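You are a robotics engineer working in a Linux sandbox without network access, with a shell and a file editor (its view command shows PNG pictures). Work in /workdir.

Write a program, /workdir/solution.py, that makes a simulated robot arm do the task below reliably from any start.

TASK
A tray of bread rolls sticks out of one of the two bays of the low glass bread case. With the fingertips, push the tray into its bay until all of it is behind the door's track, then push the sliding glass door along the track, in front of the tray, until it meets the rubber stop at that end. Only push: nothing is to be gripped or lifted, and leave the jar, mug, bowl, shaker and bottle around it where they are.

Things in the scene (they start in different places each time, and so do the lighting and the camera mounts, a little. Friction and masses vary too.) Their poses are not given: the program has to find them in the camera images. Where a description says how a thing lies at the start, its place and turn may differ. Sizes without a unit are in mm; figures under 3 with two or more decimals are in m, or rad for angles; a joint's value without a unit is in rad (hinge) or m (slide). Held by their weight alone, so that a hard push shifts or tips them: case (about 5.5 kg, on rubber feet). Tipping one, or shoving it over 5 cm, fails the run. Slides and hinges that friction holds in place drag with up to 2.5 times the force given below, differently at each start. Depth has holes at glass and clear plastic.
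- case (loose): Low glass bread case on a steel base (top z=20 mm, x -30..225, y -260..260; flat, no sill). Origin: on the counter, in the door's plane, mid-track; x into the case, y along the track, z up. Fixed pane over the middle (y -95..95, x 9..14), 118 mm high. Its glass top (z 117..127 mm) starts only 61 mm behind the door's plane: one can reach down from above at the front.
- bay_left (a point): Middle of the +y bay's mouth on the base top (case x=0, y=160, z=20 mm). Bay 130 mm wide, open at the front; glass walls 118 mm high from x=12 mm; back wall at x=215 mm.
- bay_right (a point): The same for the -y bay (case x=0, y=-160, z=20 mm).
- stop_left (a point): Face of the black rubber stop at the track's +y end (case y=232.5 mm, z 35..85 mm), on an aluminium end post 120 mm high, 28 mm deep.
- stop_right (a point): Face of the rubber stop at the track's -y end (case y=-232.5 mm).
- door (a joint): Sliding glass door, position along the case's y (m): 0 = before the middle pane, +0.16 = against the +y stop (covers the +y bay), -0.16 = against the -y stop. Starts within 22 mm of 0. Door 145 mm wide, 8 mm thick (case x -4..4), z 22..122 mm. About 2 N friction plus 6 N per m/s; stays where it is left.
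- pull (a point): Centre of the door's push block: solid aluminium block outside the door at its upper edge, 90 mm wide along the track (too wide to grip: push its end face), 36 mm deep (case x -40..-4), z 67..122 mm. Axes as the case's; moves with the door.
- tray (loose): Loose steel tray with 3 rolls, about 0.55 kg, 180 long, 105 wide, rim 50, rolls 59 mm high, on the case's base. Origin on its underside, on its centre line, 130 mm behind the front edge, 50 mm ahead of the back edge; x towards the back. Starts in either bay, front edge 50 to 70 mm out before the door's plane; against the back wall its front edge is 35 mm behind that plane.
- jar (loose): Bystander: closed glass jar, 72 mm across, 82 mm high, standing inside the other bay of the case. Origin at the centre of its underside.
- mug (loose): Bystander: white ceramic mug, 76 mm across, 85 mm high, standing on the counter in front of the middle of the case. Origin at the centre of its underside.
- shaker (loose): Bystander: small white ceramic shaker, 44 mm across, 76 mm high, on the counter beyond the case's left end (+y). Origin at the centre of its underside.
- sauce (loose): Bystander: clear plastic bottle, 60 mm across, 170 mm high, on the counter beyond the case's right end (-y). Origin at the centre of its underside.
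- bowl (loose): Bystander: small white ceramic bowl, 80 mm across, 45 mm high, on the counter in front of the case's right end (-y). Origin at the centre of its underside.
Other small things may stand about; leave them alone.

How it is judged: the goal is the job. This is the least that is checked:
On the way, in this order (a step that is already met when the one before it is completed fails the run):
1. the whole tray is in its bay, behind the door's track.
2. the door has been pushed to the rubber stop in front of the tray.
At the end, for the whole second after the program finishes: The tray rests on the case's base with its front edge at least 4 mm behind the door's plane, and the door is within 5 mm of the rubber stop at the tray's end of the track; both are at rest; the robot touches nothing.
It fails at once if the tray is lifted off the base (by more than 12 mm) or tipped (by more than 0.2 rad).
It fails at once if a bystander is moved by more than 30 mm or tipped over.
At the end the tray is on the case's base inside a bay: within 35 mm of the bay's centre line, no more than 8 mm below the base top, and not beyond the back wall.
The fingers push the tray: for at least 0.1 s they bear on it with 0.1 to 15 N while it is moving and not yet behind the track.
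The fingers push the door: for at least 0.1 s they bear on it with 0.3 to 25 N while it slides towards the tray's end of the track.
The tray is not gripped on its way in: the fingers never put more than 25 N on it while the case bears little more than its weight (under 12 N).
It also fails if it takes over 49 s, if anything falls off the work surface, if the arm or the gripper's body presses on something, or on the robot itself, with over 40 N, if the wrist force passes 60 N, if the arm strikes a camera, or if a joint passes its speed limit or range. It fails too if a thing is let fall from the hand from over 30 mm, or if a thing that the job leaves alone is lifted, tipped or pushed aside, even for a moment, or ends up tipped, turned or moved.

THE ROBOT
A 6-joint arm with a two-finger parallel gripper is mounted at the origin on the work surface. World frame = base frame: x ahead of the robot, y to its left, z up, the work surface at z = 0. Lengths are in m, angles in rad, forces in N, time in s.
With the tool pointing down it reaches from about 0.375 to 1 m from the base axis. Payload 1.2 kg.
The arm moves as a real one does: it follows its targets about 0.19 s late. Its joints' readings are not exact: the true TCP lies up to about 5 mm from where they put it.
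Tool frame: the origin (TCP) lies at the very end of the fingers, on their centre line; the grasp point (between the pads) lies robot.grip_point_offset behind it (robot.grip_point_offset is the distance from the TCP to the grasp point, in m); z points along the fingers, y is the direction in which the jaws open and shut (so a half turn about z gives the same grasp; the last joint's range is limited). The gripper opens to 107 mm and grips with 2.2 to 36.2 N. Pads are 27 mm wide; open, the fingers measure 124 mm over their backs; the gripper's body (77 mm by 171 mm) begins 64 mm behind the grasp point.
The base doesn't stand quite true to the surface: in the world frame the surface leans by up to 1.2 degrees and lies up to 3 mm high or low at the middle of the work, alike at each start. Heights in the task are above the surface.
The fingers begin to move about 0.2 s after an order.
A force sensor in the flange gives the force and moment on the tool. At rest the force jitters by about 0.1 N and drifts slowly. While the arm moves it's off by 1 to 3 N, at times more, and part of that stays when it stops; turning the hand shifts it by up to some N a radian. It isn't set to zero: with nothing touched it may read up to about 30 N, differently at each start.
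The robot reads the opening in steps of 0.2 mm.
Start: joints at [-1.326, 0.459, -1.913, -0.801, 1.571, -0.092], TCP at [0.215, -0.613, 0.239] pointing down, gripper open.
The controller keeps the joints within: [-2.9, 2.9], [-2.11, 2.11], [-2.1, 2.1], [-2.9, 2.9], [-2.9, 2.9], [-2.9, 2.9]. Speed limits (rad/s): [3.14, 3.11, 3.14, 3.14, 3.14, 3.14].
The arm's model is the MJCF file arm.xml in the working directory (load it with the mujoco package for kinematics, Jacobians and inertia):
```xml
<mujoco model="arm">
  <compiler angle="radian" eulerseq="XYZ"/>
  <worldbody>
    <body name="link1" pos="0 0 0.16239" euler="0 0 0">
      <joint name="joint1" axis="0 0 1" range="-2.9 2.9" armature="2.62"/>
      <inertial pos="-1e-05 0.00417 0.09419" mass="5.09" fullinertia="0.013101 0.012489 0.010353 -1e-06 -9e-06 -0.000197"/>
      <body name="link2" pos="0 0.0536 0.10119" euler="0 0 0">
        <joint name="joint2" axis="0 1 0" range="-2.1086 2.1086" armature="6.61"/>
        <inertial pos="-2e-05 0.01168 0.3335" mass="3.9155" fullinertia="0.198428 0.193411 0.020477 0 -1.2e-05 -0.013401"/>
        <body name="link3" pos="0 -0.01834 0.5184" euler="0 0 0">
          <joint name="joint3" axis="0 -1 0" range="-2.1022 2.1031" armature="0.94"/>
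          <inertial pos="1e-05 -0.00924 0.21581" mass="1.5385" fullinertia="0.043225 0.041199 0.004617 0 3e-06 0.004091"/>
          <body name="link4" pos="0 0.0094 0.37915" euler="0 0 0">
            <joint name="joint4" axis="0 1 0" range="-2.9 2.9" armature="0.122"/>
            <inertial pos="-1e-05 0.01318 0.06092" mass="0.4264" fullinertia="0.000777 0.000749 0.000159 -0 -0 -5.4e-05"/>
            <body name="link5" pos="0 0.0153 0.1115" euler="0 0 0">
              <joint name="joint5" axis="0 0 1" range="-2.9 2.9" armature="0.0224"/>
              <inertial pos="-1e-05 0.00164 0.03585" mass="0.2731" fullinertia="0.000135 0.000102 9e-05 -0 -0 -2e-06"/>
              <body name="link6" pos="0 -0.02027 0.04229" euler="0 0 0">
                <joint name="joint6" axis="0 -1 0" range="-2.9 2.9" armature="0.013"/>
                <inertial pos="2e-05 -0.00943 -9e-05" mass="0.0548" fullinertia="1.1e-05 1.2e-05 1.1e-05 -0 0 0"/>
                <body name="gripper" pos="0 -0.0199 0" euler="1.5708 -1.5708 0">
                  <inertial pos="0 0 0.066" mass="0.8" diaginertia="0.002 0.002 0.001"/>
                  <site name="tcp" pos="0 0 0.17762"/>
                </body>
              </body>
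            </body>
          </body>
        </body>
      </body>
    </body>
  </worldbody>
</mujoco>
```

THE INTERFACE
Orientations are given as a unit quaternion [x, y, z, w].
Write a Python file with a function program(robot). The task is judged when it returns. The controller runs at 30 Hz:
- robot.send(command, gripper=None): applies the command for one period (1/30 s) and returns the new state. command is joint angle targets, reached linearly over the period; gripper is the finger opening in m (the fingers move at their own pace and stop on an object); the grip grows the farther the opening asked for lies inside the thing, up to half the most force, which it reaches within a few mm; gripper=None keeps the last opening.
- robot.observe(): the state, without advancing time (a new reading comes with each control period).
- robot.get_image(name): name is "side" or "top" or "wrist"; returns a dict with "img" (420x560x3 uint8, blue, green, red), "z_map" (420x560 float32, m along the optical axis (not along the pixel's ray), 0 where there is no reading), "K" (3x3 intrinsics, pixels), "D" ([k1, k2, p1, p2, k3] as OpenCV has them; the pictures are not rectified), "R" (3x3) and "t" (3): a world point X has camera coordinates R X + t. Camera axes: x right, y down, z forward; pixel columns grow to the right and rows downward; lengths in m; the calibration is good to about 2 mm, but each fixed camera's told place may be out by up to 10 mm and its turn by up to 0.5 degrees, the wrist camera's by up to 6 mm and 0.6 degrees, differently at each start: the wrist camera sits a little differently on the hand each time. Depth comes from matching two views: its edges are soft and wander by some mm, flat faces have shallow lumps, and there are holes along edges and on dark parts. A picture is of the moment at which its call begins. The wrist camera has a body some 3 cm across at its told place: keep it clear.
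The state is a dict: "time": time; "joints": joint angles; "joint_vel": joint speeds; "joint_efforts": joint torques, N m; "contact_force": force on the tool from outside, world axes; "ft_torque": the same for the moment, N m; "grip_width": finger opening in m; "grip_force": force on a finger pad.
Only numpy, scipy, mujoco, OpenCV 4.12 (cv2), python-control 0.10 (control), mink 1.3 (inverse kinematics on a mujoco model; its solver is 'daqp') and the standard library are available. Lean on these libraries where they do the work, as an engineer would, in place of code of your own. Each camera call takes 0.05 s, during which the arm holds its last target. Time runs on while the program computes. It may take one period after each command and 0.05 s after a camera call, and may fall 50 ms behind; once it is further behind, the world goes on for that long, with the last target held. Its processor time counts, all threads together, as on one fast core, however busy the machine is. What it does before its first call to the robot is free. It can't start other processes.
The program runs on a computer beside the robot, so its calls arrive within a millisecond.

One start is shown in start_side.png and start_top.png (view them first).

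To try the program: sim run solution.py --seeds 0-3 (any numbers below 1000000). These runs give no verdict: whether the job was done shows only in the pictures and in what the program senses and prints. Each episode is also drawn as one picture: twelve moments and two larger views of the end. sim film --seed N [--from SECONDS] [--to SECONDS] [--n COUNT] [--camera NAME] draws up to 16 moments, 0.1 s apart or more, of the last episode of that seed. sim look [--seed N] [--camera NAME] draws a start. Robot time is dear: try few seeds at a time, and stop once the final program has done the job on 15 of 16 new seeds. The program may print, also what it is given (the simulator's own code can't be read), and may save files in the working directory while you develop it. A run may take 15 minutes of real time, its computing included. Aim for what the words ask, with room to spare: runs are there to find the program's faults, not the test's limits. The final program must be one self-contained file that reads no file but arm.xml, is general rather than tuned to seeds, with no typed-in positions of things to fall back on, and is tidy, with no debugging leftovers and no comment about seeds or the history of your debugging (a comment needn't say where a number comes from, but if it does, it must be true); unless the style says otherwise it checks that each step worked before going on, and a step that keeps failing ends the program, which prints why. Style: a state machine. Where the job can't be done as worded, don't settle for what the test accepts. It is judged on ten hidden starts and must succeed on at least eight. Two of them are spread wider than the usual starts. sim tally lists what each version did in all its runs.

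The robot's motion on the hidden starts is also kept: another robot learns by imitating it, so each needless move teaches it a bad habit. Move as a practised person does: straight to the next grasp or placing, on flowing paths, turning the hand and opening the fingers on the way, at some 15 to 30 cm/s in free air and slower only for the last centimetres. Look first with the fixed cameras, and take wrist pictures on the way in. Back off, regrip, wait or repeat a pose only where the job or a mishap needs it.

View /workdir/start_side.png

View /workdir/start_top.png

```bash
cd /workdir; ls -la; sim --help; sim run --help; sim look --help; sim film --help; nproc; python -V; python -c "import matplotlib; print('mpl')"
```

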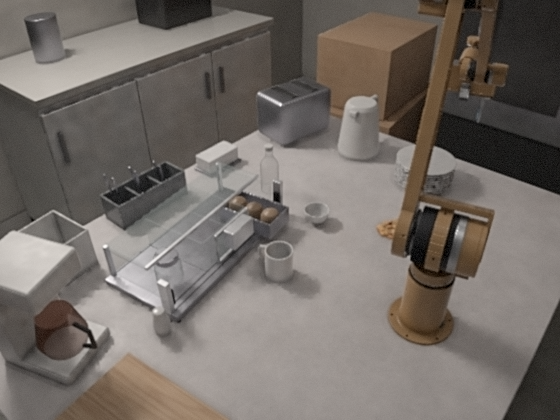

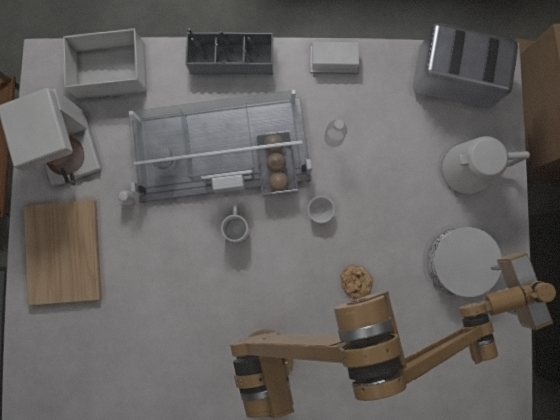

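```text
total 616
drwxr-xr-x  3 agent agent   4096 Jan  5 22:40 .
drwxr-xr-x 23 root  root    4096 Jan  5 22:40 ..
-rw-r--r--  1 agent agent   2074 Jan  1  1970 arm.xml
drwxr-xr-x  2 agent agent   4096 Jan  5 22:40 pics
-rw-r--r--  1 agent agent 322591 Jan  1  1970 start_side.png
-rw-r--r--  1 agent agent 287636 Jan  1  1970 start_top.png
usage: sim [-h] {run,look,film,tally} ...

positional arguments:
  {run,look,film,tally}

options:
  -h, --help            show this help message and exit
usage: sim run [-h] [--seeds SEEDS] [--film] program

positional arguments:
  program

options:
  -h, --help     show this help message and exit
  --seeds SEEDS
  --film
usage: sim look [-h] [--seed SEED] [--camera CAMERA]

options:
  -h, --help       show this help message and exit
  --seed SEED
  --camera CAMERA
usage: sim film [-h] [--seed SEED] [--from START] [--to STOP] [--n N]
                [--camera CAMERA]

options:
  -h, --help       show this help message and exit
  --seed SEED
  --from START
  --to STOP
  --n N
  --camera CAMERA
4
Python 3.13.15
mpl
```

```bash
cd /workdir; mkdir -p data; cat > grab.py <<'E'
import numpy as np, pickle, os, time
def program(robot):
    d={n:robot.get_image(n) for n in ("top","side","wrist")}
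    d['top2']=robot.get_image('top'); d['side2']=robot.get_image('side')
    d['state']=robot.observe()
    k=abs(hash(d['top']['t'].tobytes()))%10**8
    pickle.dump(d,open(f'data/g_{k}.pkl','wb'))
    print('KEY',k)
    for n in ("top","side","wrist"):
        c=d[n]; print(n,np.round(c['K'],1).tolist(),np.round(c['D'],3),np.round(-np.array(c['R']).T@c['t'],3),np.round(c['R'],3).tolist())
    print(d['state'])
E
sim run grab.py --seeds 0-5; ls data pics
```

```text
seed 0: ran (1.55 s)
  peaks (forces smoothed over 0.04 s; joint_speed as a share of its limit): {'wrist_N': 0.02, 'joint_speed': 0.0}
  printed:
    KEY 58674736
    top [[563.2, 0.0, 281.0], [0.0, 563.2, 200.8], [0.0, 0.0, 1.0]] [-0.109  0.     0.     0.     0.   ] [ 0.258 -0.091  1.664] [[-0.01, -1.0, -0.014], [-0.991, 0.012, -0.131], [0.131, 0.013, -0.991]]
    side [[488.8, 0.0, 284.4], [0.0, 488.8, 209.8], [0.0, 0.0, 1.0]] [-0.1  0.   0.   0.   0. ] [-0.254  0.821  0.917] [[-0.774, -0.634, 0.008], [-0.381, 0.456, -0.804], [0.506, -0.625, -0.594]]
    wrist [[327.0, 0.0, 278.6], [0.0, 327.0, 208.0], [0.0, 0.0, 1.0]] [-0.01  0.    0.    0.    0.  ] [ 0.256 -0.671  0.395] [[-0.943, -0.332, -0.0], [-0.322, 0.914, 0.247], [-0.082, 0.233, -0.969]]
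    {'time': 0.25, 'joints': array([-1.32639437,  0.4585028 , -1.91290852, -0.80003535,  1.57080351,
           -0.09240165]), 'joint_vel': array([-0.00073014,  0.00105388,  0.00013654,  0.00281449,  0.00054539,
           -0.00011647]), 'joint_efforts': array([-7.08897697e-02, -2.29799565e+01,  9.13017669e+00, -1.99241628e+00,
           -1.76151672e-02,  1.50601404e-02]), 'contact_force': array([  3.47823516,   6.12149292, -10.6482274 ]), 'ft_torque': array([ 0.21285206, -0.01983569,  0.06109266]), 'grip_force': 0.0, 'grip_width': 0.10664}
seed 1: ran (1.55 s)
  peaks (forces smoothed over 0.04 s; joint_speed as a share of its limit): {'wrist_N': 0.02, 'joint_speed': 0.0}
  printed:
    KEY 70988117
    top [[563.2, 0.0, 281.0], [0.0, 563.2, 200.8], [0.0, 0.0, 1.0]] [-0.109  0.     0.     0.     0.   ] [ 0.236 -0.079  1.682] [[-0.02, -1.0, -0.022], [-0.99, 0.023, -0.137], [0.138, 0.019, -0.99]]
    side [[488.8, 0.0, 284.4], [0.0, 488.8, 209.8], [0.0, 0.0, 1.0]] [-0.1  0.   0.   0.   0. ] [-0.255  0.834  0.932] [[-0.791, -0.611, -0.024], [-0.35, 0.484, -0.802], [0.502, -0.626, -0.597]]
    wrist [[327.0, 0.0, 278.6], [0.0, 327.0, 208.0], [0.0, 0.0, 1.0]] [-0.01  0.    0.    0.    0.  ] [ 0.256 -0.671  0.395] [[-0.943, -0.332, -0.0], [-0.322, 0.914, 0.247], [-0.082, 0.233, -0.969]]
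    {'time': 0.25, 'joints': array([-1.32639943,  0.45850394, -1.91290614, -0.80003728,  1.57080379,
           -0.09239965]), 'joint_vel': array([4.77112858e-04, 1.97662714e-03, 5.72219737e-05, 2.93321349e-03,
           8.22852788e-04, 4.87106253e-04]), 'joint_efforts': array([-1.06493135e-01, -2.29792699e+01,  9.13792220e+00, -1.96052640e+00,
           -1.81218663e-02,  2.16577409e-02]), 'contact_force': array([ 0.70286329, -6.49882731, -3.1164896 ]), 'ft_torque': array([ 0.01390863, -0.00015777,  0.00614792]), 'grip_force': 0.0, 'grip_width': 0.10664}
seed 2: ran (1.55 s)
  peaks (forces smoothed over 0.04 s; joint_speed as a share of its limit): {'wrist_N': 0.02, 'joint_speed': 0.0}
  printed:
    KEY 72684402
    top [[563.2, 0.0, 281.0], [0.0, 563.2, 200.8], [0.0, 0.0, 1.0]] [-0.109  0.     0.     0.     0.   ] [ 0.251 -0.064  1.692] [[0.014, -1.0, 0.004], [-0.99, -0.014, -0.137], [0.137, -0.002, -0.991]]
    side [[488.8, 0.0, 284.4], [0.0, 488.8, 209.8], [0.0, 0.0, 1.0]] [-0.1  0.   0.   0.   0. ] [-0.257  0.84   0.954] [[-0.778, -0.629, -0.008], [-0.37, 0.468, -0.803], [0.508, -0.621, -0.596]]
    wrist [[327.0, 0.0, 278.6], [0.0, 327.0, 208.0], [0.0, 0.0, 1.0]] [-0.01  0.    0.    0.    0.  ] [ 0.256 -0.671  0.395] [[-0.943, -0.332, -0.0], [-0.322, 0.914, 0.247], [-0.082, 0.233, -0.969]]
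    {'time': 0.25, 'joints': array([-1.32639613,  0.45850239, -1.91290869, -0.80003632,  1.57080126,
           -0.09239863]), 'joint_vel': array([-4.60307271e-04, -1.38850872e-05, -5.31975094e-04,  2.71907925e-03,
            1.92226711e-05, -6.37815327e-04]), 'joint_efforts': array([-1.11523531e-01, -2.30073052e+01,  9.14513681e+00, -1.97781340e+00,
           -1.29702760e-02, -5.36514410e-03]), 'contact_force': array([-0.30218282, -2.40285132, -9.26957705]), 'ft_torque': array([ 0.05138063, -0.14376589,  0.03312015]), 'grip_force': 0.0, 'grip_width': 0.10664}
seed 3: ran (1.55 s)
  peaks (forces smoothed over 0.04 s; joint_speed as a share of its limit): {'wrist_N': 0.02, 'joint_speed': 0.0}
  printed:
    KEY 51823363
    top [[563.2, 0.0, 281.0], [0.0, 563.2, 200.8], [0.0, 0.0, 1.0]] [-0.109  0.     0.     0.     0.   ] [ 0.264 -0.081  1.692] [[0.023, -1.0, -0.016], [-0.993, -0.021, -0.113], [0.113, 0.019, -0.993]]
    side [[488.8, 0.0, 284.4], [0.0, 488.8, 209.8], [0.0, 0.0, 1.0]] [-0.1  0.   0.   0.   0. ] [-0.275  0.848  0.92 ] [[-0.784, -0.621, 0.004], [-0.356, 0.444, -0.822], [0.509, -0.646, -0.569]]
    wrist [[327.0, 0.0, 278.6], [0.0, 327.0, 208.0], [0.0, 0.0, 1.0]] [-0.01  0.    0.    0.    0.  ] [ 0.256 -0.671  0.395] [[-0.943, -0.332, -0.0], [-0.322, 0.914, 0.247], [-0.082, 0.233, -0.969]]
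    {'time': 0.25, 'joints': array([-1.32640319,  0.45850098, -1.91291005, -0.80003883,  1.57080624,
           -0.09240066]), 'joint_vel': array([-0.00067962,  0.00024294,  0.00073723,  0.00274296, -0.00012934,
           -0.00072545]), 'joint_efforts': array([-1.07167298e-01, -2.29864364e+01,  9.15277712e+00, -1.97161767e+00,
            3.70139205e-03, -2.08605267e-04]), 'contact_force': array([3.04500685, 0.25302413, 0.68501402]), 'ft_torque': array([-0.00381136, -0.04584783,  0.0240182 ]), 'grip_force': 0.0, 'grip_width': 0.10664}
seed 4: ran (1.55 s)
  peaks (forces smoothed over 0.04 s; joint_speed as a share of its limit): {'wrist_N': 0.02, 'joint_speed': 0.0}
  printed:
    KEY 2868117
    top [[563.2, 0.0, 281.0], [0.0, 563.2, 200.8], [0.0, 0.0, 1.0]] [-0.109  0.     0.     0.     0.   ] [ 0.238 -0.093  1.684] [[0.009, -1.0, -0.025], [-0.99, -0.006, -0.139], [0.139, 0.026, -0.99]]
    side [[488.8, 0.0, 284.4], [0.0, 488.8, 209.8], [0.0, 0.0, 1.0]] [-0.1  0.   0.   0.   0. ] [-0.239  0.806  0.946] [[-0.792, -0.611, -0.003], [-0.371, 0.486, -0.791], [0.485, -0.625, -0.612]]
    wrist [[327.0, 0.0, 278.6], [0.0, 327.0, 208.0], [0.0, 0.0, 1.0]] [-0.01  0.    0.    0.    0.  ] [ 0.256 -0.671  0.395] [[-0.943, -0.332, -0.0], [-0.322, 0.914, 0.247], [-0.082, 0.233, -0.969]]
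    {'time': 0.25, 'joints': array([-1.32639751,  0.45850616, -1.91291048, -0.80003819,  1.57080423,
           -0.09240056]), 'joint_vel': array([ 0.00019684,  0.00022898, -0.00072607,  0.00269266,  0.00056985,
           -0.00066756]), 'joint_efforts': array([-9.38229909e-02, -2.29908452e+01,  9.12468407e+00, -1.95948407e+00,
            5.03457840e-03, -1.41198358e-02]), 'contact_force': array([-7.98627685, -0.92197682, -2.27147488]), 'ft_torque': array([-0.03898908,  0.22777649,  0.05970824]), 'grip_force': 0.0, 'grip_width': 0.10664}
seed 5: ran (1.55 s)
  peaks (forces smoothed over 0.04 s; joint_speed as a share of its limit): {'wrist_N': 0.02, 'joint_speed': 0.0}
  printed:
    KEY 95460166
    top [[563.2, 0.0, 281.0], [0.0, 563.2, 200.8], [0.0, 0.0, 1.0]] [-0.109  0.     0.     0.     0.   ] [ 0.248 -0.068  1.673] [[-0.019, -1.0, -0.003], [-0.991, 0.019, -0.129], [0.129, 0.001, -0.992]]
    side [[488.8, 0.0, 284.4], [0.0, 488.8, 209.8], [0.0, 0.0, 1.0]] [-0.1  0.   0.   0.   0. ] [-0.274  0.83   0.939] [[-0.788, -0.615, -0.033], [-0.339, 0.478, -0.81], [0.514, -0.627, -0.585]]
    wrist [[327.0, 0.0, 278.6], [0.0, 327.0, 208.0], [0.0, 0.0, 1.0]] [-0.01  0.    0.    0.    0.  ] [ 0.256 -0.671  0.395] [[-0.943, -0.332, -0.0], [-0.322, 0.914, 0.247], [-0.082, 0.233, -0.969]]
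    {'time': 0.25, 'joints': array([-1.32639982,  0.45850395, -1.91291361, -0.80003342,  1.5708058 ,
           -0.09239683]), 'joint_vel': array([ 0.0001337 , -0.00028645, -0.00056187,  0.00294436,  0.00064266,
            0.00023606]), 'joint_efforts': array([-9.18285447e-02, -2.29635875e+01,  9.12334799e+00, -1.97259129e+00,
           -7.95721889e-03,  4.20957300e-03]), 'contact_force': array([ 1.25416262, -7.78838745, -1.65906949]), 'ft_torque': array([-0.51241983, -0.03490526, -0.22500814]), 'grip_force': 0.0, 'grip_width': 0.10664}
6 run
data:
g_2868117.pkl
g_51823363.pkl
g_58674736.pkl
g_70988117.pkl
g_72684402.pkl
g_95460166.pkl

pics:
```

```bash
cd /workdir/data; i=0; for k in 58674736 70988117 72684402 51823363 2868117 95460166; do [ -f g_$k.pkl ] && mv g_$k.pkl s$i.pkl; i=$((i+1)); done; cd ..; ls data
cat > util.py <<'E'
import numpy as np, cv2, pickle
def load(i): return pickle.load(open(f'data/s{i}.pkl','rb'))
def cloud(c):
    h,w=c['z_map'].shape
    u,v=np.meshgrid(np.arange(w),np.arange(h))
    n=cv2.undistortPoints(np.stack([u,v],-1).reshape(-1,1,2).astype(np.float64),np.array(c['K']),np.array(c['D'])).reshape(h,w,2)
    P=np.dstack([n,np.ones((h,w))])*c['z_map'][...,None]
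    W=(P-c['t'])@np.array(c['R'])
    W[c['z_map']<=0]=np.nan
    return W
E
cat > v1.py <<'E'
from util import *
import matplotlib; matplotlib.use('Agg'); import matplotlib.pyplot as plt
f,a=plt.subplots(6,4,figsize=(20,22))
for i in range(6):
    d=load(i)
    for j,(n,s) in enumerate((('top',np.s_[50:270,80:400]),('side',np.s_[120:360,60:380]))):
        a[i,2*j].imshow(d[n]['img'][s][...,::-1]); a[i,2*j+1].imshow(cloud(d[n])[s][...,2],vmin=-.02,vmax=.15,cmap='turbo')
for x in a.flat:x.axis('off')
plt.tight_layout();plt.savefig('pics/v.png',dpi=90)
E
python v1.py
```

View /workdir/pics/v.png

```text
s0.pkl
s1.pkl
s2.pkl
s3.pkl
s4.pkl
s5.pkl
```

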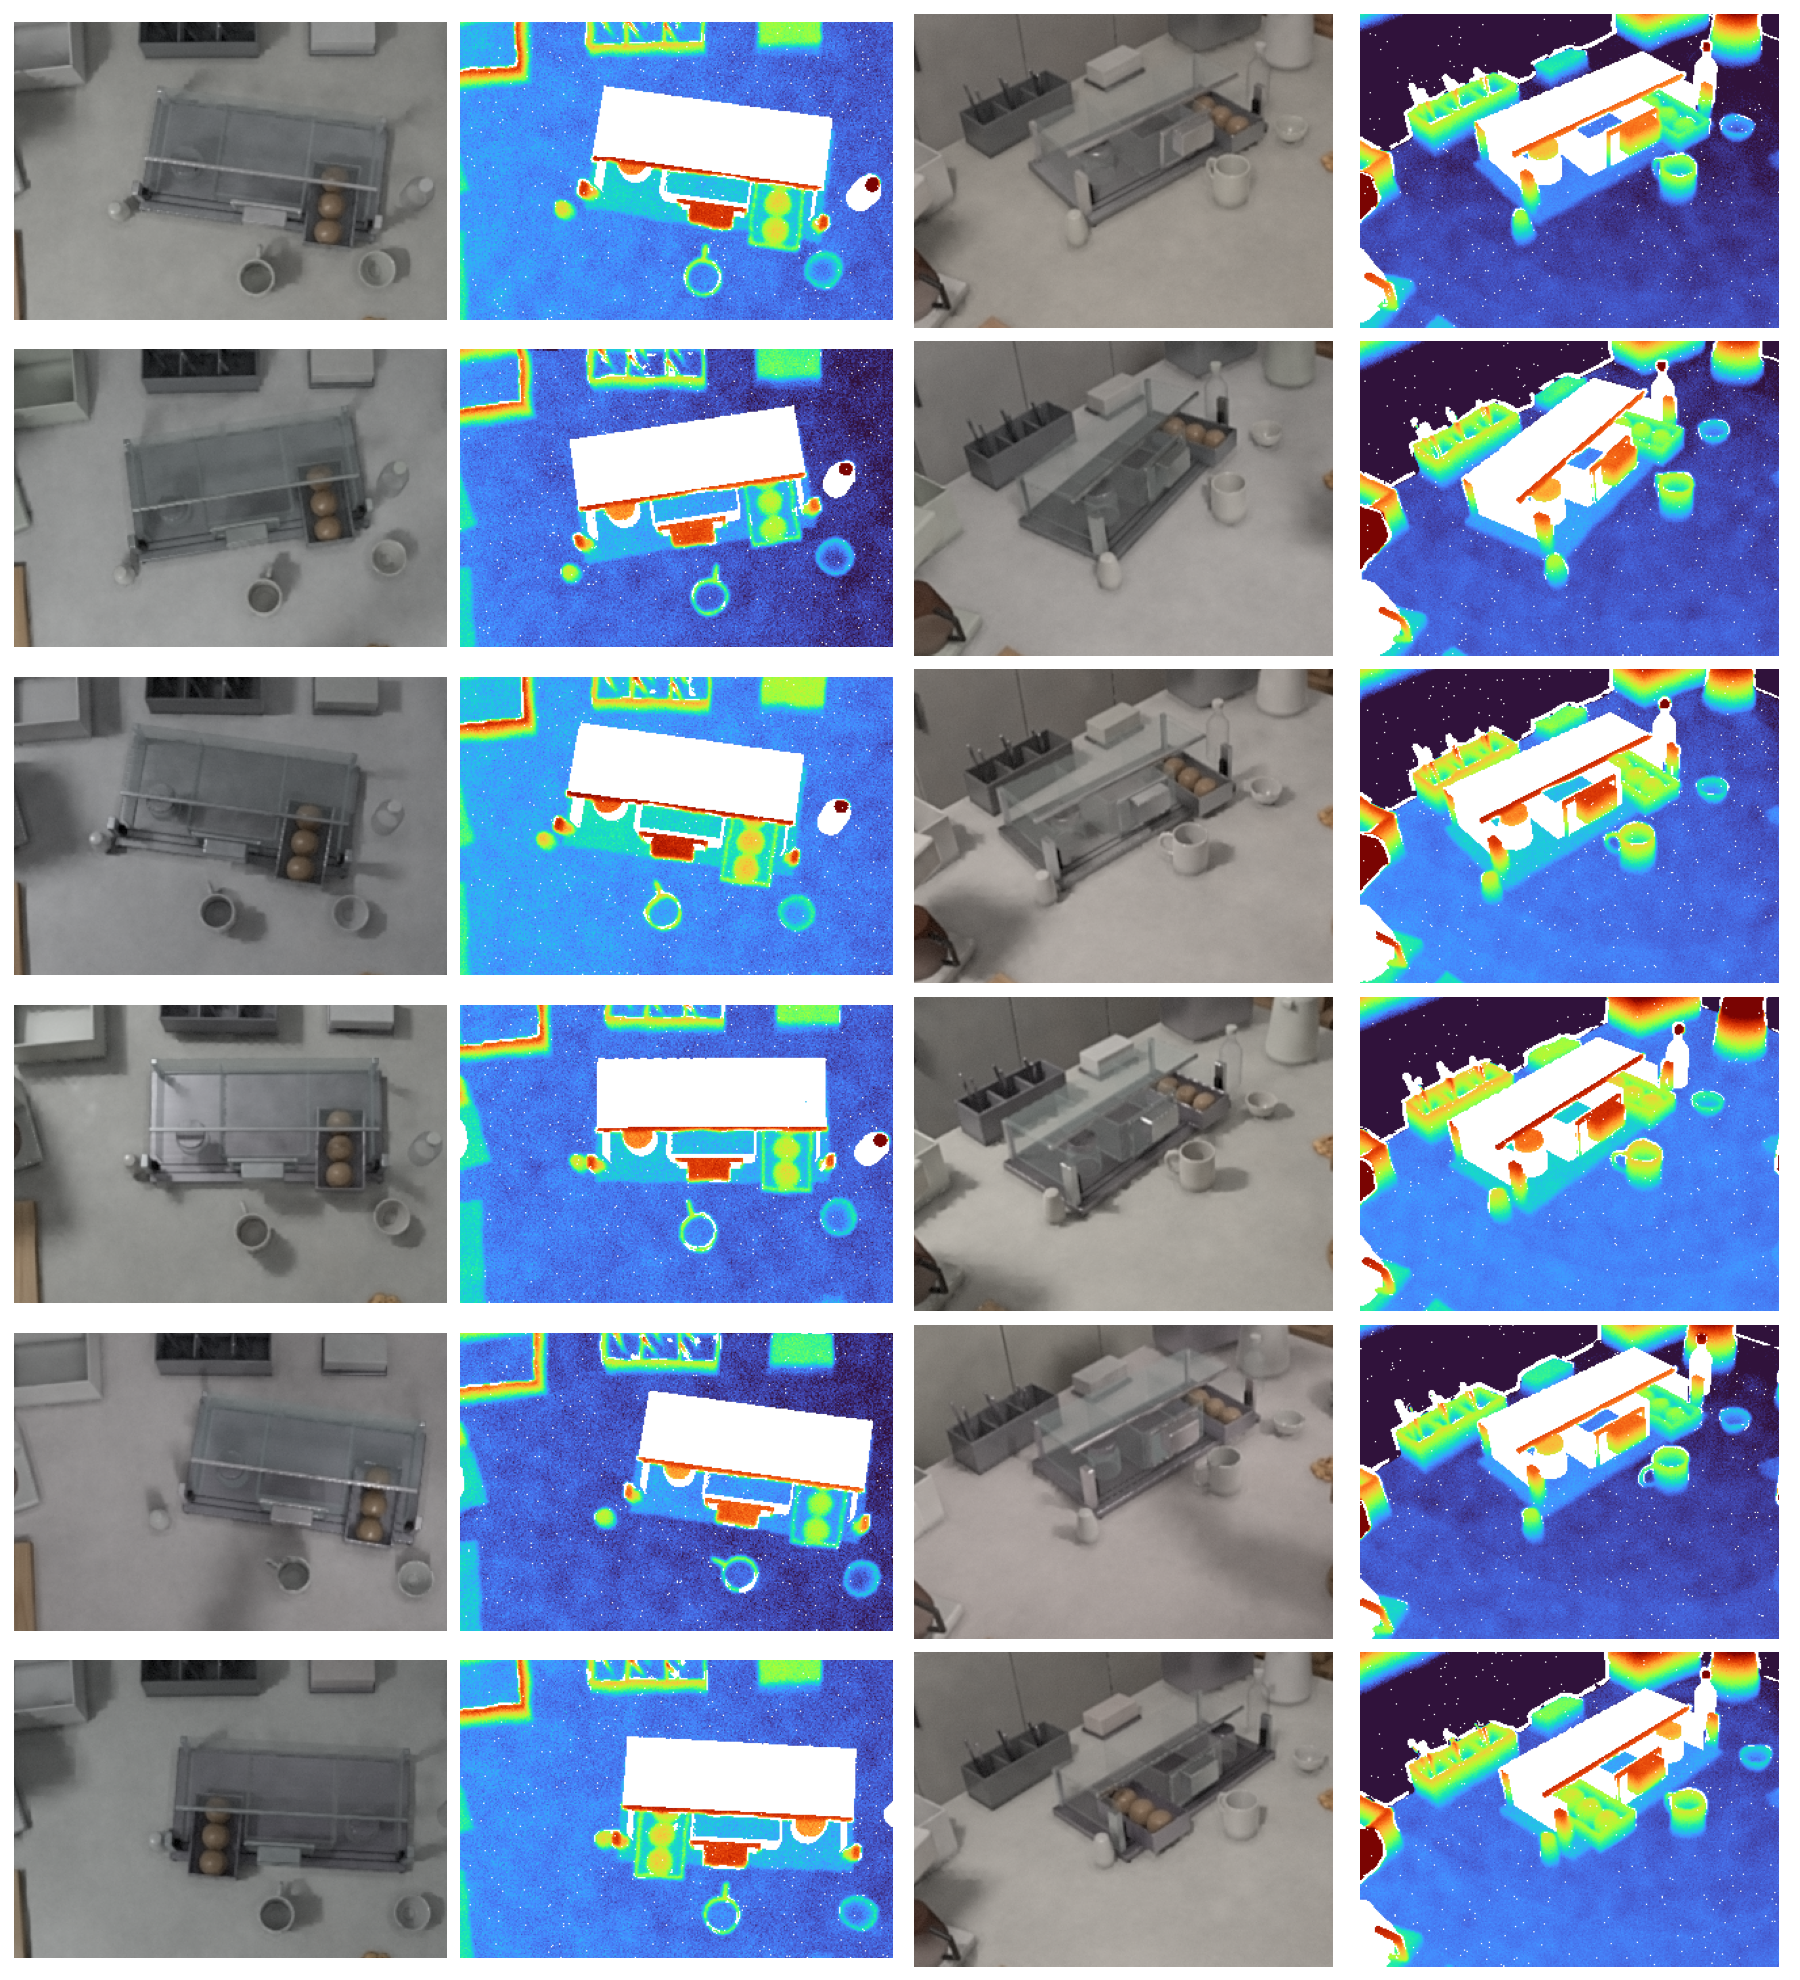

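```bash
cd /workdir; cat > v2.py <<'E'
from util import *
import matplotlib; matplotlib.use('Agg'); import matplotlib.pyplot as plt
f,a=plt.subplots(3,2,figsize=(20,18))
for i in range(6):
    d=load(i); c=d['top']; W=cloud(c)
    P=W[::3,::3].reshape(-1,3); P=P[np.abs(P[:,2])<.04]
    A=np.c_[P[:,:2],np.ones(len(P))]; m=np.ones(len(P),bool)
    for t in (.02,.012,.008,.008):
        p=np.linalg.lstsq(A[m],P[m,2],rcond=None)[0]; m=np.abs(A@p-P[:,2])<t
    hole=cv2.morphologyEx((c['z_map']<=0).astype(np.uint8),cv2.MORPH_OPEN,np.ones((7,7),np.uint8))
    n,l,s,_=cv2.connectedComponentsWithStats(hole); k=1+np.argmax(s[1:,4])
    v,u=np.nonzero(l==k); R=np.array(c['R']); o=-R.T@c['t']
    r=np.c_[cv2.undistortPoints(np.c_[u,v].astype(float)[:,None],np.array(c['K']),np.array(c['D']))[:,0],np.ones(len(u))]@R
    nn=np.array([-p[0],-p[1],1]); Q=o+r*((p[2]+.127-nn@o)/(r@nn))[:,None]
    (cx,cy),(w,h),ang=cv2.minAreaRect((Q[:,:2]*1000).astype(np.float32))
    if w>h: w,h,ang=h,w,ang-90
    ya=np.radians(ang); ex=np.array([np.cos(ya),np.sin(ya)]); ey=np.array([-ex[1],ex[0]])
    org=np.array([cx,cy])/1000-ex*(w/2000+.069)
    print(i,np.round(p,4),'sd',np.std((A@p-P[:,2])[m]).round(4),np.round([w,h,ang],1),org.round(3),sorted(s[1:,4])[-3:])
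    X=W.reshape(-1,3); X=X[np.isfinite(X[:,0])]; x=(X[:,:2]-org)@ex; y=(X[:,:2]-org)@ey; z=X@nn-p[2]
    m=(abs(y)<.4)&(x>-.25)&(x<.25); o_=np.argsort(z[m])
    ax=a.flat[i]; ax.scatter(-y[m][o_],x[m][o_],c=z[m][o_],s=9,vmin=0,vmax=.14,cmap='turbo'); ax.set_aspect('equal'); ax.grid()
plt.tight_layout();plt.savefig('pics/v.png',dpi=90)
E
python v2.py; sim look --seed 0 --camera wrist
```

View /workdir/pics/v.png

```text
0 [-0.0034  0.0168  0.0077] sd 0.0037 [150.6 482.2  -8.4] [ 0.508 -0.011] [np.int32(347), np.int32(728), np.int32(8843)]
1 [-0.0039  0.0228 -0.0021] sd 0.0038 [149.  483.7   7.7] [0.523 0.025] [np.int32(352), np.int32(710), np.int32(8460)]
2 [0.0027 0.0165 0.0089] sd 0.0037 [151.7 483.2  -7.3] [0.554 0.053] [np.int32(352), np.int32(662), np.int32(8526)]
3 [-0.0021  0.0098  0.0037] sd 0.0037 [149.3 483.7   1.6] [ 0.546 -0.003] [np.int32(327), np.int32(650), np.int32(8589)]
4 [-0.0044  0.0153 -0.0034] sd 0.0037 [148.8 482.1  -7.6] [ 0.526 -0.08 ] [np.int32(357), np.int32(681), np.int32(8383)]
5 [-0.0015  0.0157  0.0051] sd 0.0037 [147.4 480.6  -4. ] [ 0.492 -0.076] [np.int32(391), np.int32(678), np.int32(8676)]
picture: /workdir/pics/look_1.png
```

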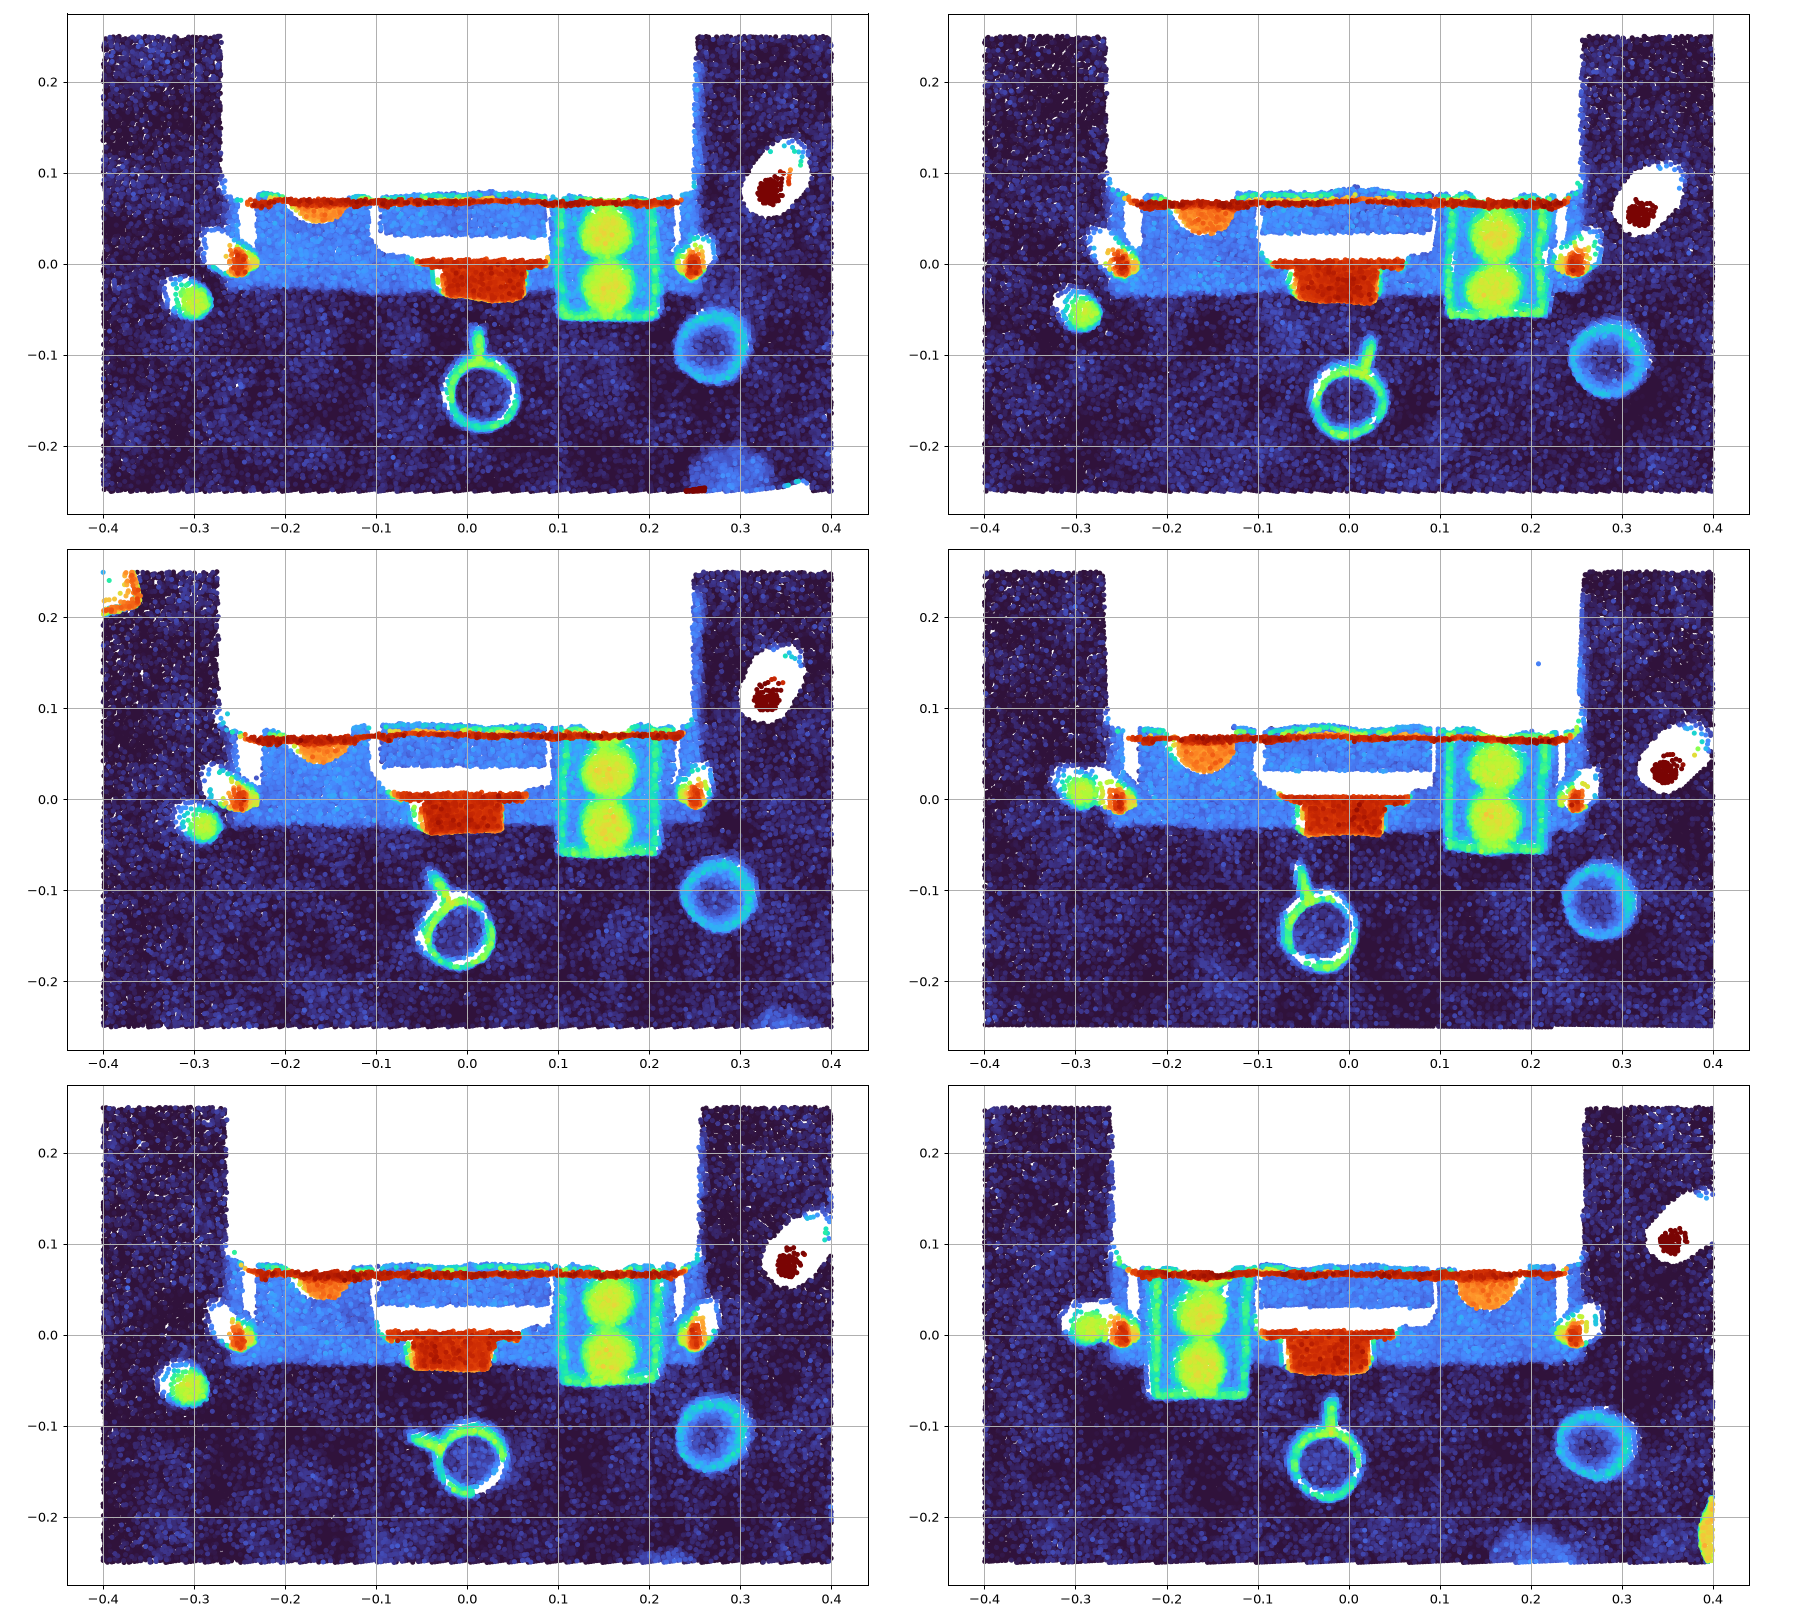

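```bash
cd /workdir; cat > v3.py <<'E'
from util import *
import mujoco
from scipy.spatial.transform import Rotation as Rot
import matplotlib; matplotlib.use('Agg'); import matplotlib.pyplot as plt
np.set_printoptions(precision=3,suppress=True,linewidth=160)
m=mujoco.MjModel.from_xml_path('arm.xml'); D=mujoco.MjData(m)
def fk(q):
    D.qpos[:]=q; mujoco.mj_kinematics(m,D); mujoco.mj_comPos(m,D); return D.site_xpos[0].copy(),D.site_xmat[0].reshape(3,3).copy()
def ik(p,R,q):
    q=np.array(q,float);J=np.zeros((6,6))
    for _ in range(100):
        a,B=fk(q); e=np.r_[p-a,Rot.from_matrix(R@B.T).as_rotvec()]; mujoco.mj_jacSite(m,D,J[:3],J[3:],0)
        q+=np.clip(np.linalg.solve(J.T@J+1e-6*np.eye(6),J.T@e),-.3,.3)
    return q
if __name__=='__main__':
    d=load(0); q0=d['state']['joints']; p,R=fk(q0); print(p,R)
    c=d['wrist']; print('cam in tool',R.T@(-np.array(c['R']).T@c['t']-p), R.T@np.array(c['R']).T)
    for sg in (1,-1):
      for th in (0,15,25):
        z=np.array([np.sin(np.radians(th)),0,-np.cos(np.radians(th))]); x=np.array([0,sg,0]); Rt=np.c_[x,np.cross(z,x),z]
        for P in ([.42,-.16,.2],[.42,.16,.2],[.39,.08,.05],[.36,.08,.05],[.48,.08,.05]): print(sg,th,P,ik(np.array(P),Rt,[0,.6,-1.9,2.1,-1.57,0]))
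    Rt=np.c_[[0,np.sign(R[1,0]),0],[np.sign(R[1,0]),0,0],[0,0,-1]]
    q1=ik(np.array([.42,-.16,.2]),Rt,[0,.6,-1.9,2.1,-1.57,0])
    for s in np.linspace(0,1,11): a,B=fk(q0+(q1-q0)*s); print(a,B[:,2],B[:,1])
    f,a=plt.subplots(2,2,figsize=(16,12))
    for i in range(2):
        c=load(i)['wrist']; a[i,0].imshow(c['img'][...,::-1]); a[i,1].imshow(c['z_map'],cmap='turbo',vmax=.5)
    plt.tight_layout();plt.savefig('pics/v.png',dpi=80)
E
python v3.py
```

View /workdir/pics/v.png

```text
[ 0.215 -0.613  0.238] [[ 0.33  -0.944 -0.   ]
 [-0.944 -0.33   0.001]
 [-0.001 -0.    -1.   ]]
cam in tool [ 0.067 -0.02  -0.157] [[ 0.001 -0.969 -0.246]
 [ 1.     0.001  0.   ]
 [ 0.    -0.246  0.969]]
1 0 [0.42, -0.16, 0.2] [-0.498  0.662 -1.646  2.405 -1.571  1.073]
1 0 [0.42, 0.16, 0.2] [ 0.23   0.662 -1.646  2.405 -1.571  1.801]
1 0 [0.39, 0.08, 0.05] [ 0.051  0.838 -1.862  2.013 -1.571  1.622]
1 0 [0.36, 0.08, 0.05] [ 0.055  0.813 -1.947  1.952 -1.571  1.626]
1 0 [0.48, 0.08, 0.05] [ 0.042  0.926 -1.589  2.197 -1.571  1.612]
1 15 [0.42, -0.16, 0.2] [-0.566  0.546 -1.789  2.155 -1.71   1.02 ]
1 15 [0.42, 0.16, 0.2] [ 0.263  0.538 -1.788  2.133 -1.503  1.825]
1 15 [0.39, 0.08, 0.05] [ 0.06   0.725 -2.031  1.695 -1.555  1.628]
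1 15 [0.36, 0.08, 0.05] [ 0.065  0.703 -2.112  1.636 -1.554  1.634]
1 15 [0.48, 0.08, 0.05] [ 0.047  0.808 -1.776  1.867 -1.559  1.616]
1 25 [0.42, -0.16, 0.2] [-0.619  0.479 -1.89   1.98  -1.819  0.998]
1 25 [0.42, 0.16, 0.2] [ 0.289  0.463 -1.89   1.939 -1.45   1.834]
1 25 [0.39, 0.08, 0.05] [ 0.067  0.666 -2.149  1.463 -1.543  1.631]
1 25 [0.36, 0.08, 0.05] [ 0.074  0.645 -2.227  1.405 -1.54   1.638]
1 25 [0.48, 0.08, 0.05] [ 0.051  0.742 -1.903  1.632 -1.549  1.617]
-1 0 [0.42, -0.16, 0.2] [-0.498  0.662 -1.646  2.405 -1.571 -2.069]
-1 0 [0.42, 0.16, 0.2] [ 0.23   0.662 -1.646  2.405 -1.571 -1.341]
-1 0 [0.39, 0.08, 0.05] [ 0.051  0.838 -1.862  2.013 -1.571 -1.52 ]
-1 0 [0.36, 0.08, 0.05] [ 0.055  0.813 -1.947  1.952 -1.571 -1.515]
-1 0 [0.48, 0.08, 0.05] [ 0.042  0.926 -1.589  2.197 -1.571 -1.529]
-1 15 [0.42, -0.16, 0.2] [-0.566  0.546 -1.789  2.155 -1.71  -2.121]
-1 15 [0.42, 0.16, 0.2] [ 0.263  0.538 -1.788  2.133 -1.503 -1.316]
-1 15 [0.39, 0.08, 0.05] [ 0.06   0.725 -2.031  1.695 -1.555 -1.513]
-1 15 [0.36, 0.08, 0.05] [ 0.065  0.703 -2.112  1.636 -1.554 -1.508]
-1 15 [0.48, 0.08, 0.05] [ 0.047  0.808 -1.776  1.867 -1.559 -1.525]
-1 25 [0.42, -0.16, 0.2] [-0.619  0.479 -1.89   1.98  -1.819 -2.144]
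-1 25 [0.42, 0.16, 0.2] [ 0.289  0.463 -1.89   1.939 -1.45  -1.308]
-1 25 [0.39, 0.08, 0.05] [ 0.067  0.666 -2.149  1.463 -1.543 -1.51 ]
-1 25 [0.36, 0.08, 0.05] [ 0.074  0.645 -2.227  1.405 -1.54  -1.504]
-1 25 [0.48, 0.08, 0.05] [ 0.051  0.742 -1.903  1.632 -1.549 -1.524]
[ 0.215 -0.613  0.238] [-0.     0.001 -1.   ] [-0.944 -0.33  -0.   ]
[ 0.182 -0.558  0.209] [-0.387  0.179 -0.904] [-0.746 -0.637  0.193]
[ 0.151 -0.519  0.217] [-0.729  0.202 -0.654] [-0.383 -0.913  0.144]
[ 0.14  -0.507  0.247] [-0.938  0.036 -0.345] [ 0.015 -0.989 -0.144]
[ 0.16  -0.517  0.276] [-0.958 -0.271 -0.095] [ 0.278 -0.789 -0.548]
[ 0.211 -0.53   0.285] [-0.791 -0.612  0.   ] [ 0.288 -0.372 -0.882]
[ 0.28  -0.523  0.268] [-0.503 -0.859 -0.096] [ 0.042  0.086 -0.995]
[ 0.348 -0.48   0.231] [-0.2   -0.917 -0.346] [-0.346  0.396 -0.85 ]
[ 0.398 -0.397  0.194] [ 0.013 -0.756 -0.655] [-0.713  0.452 -0.536]
[ 0.42  -0.284  0.178] [ 0.076 -0.42  -0.905] [-0.938  0.279 -0.208]
[ 0.42 -0.16  0.2 ] [ 0.  0. -1.] [-1.  0. -0.]
```

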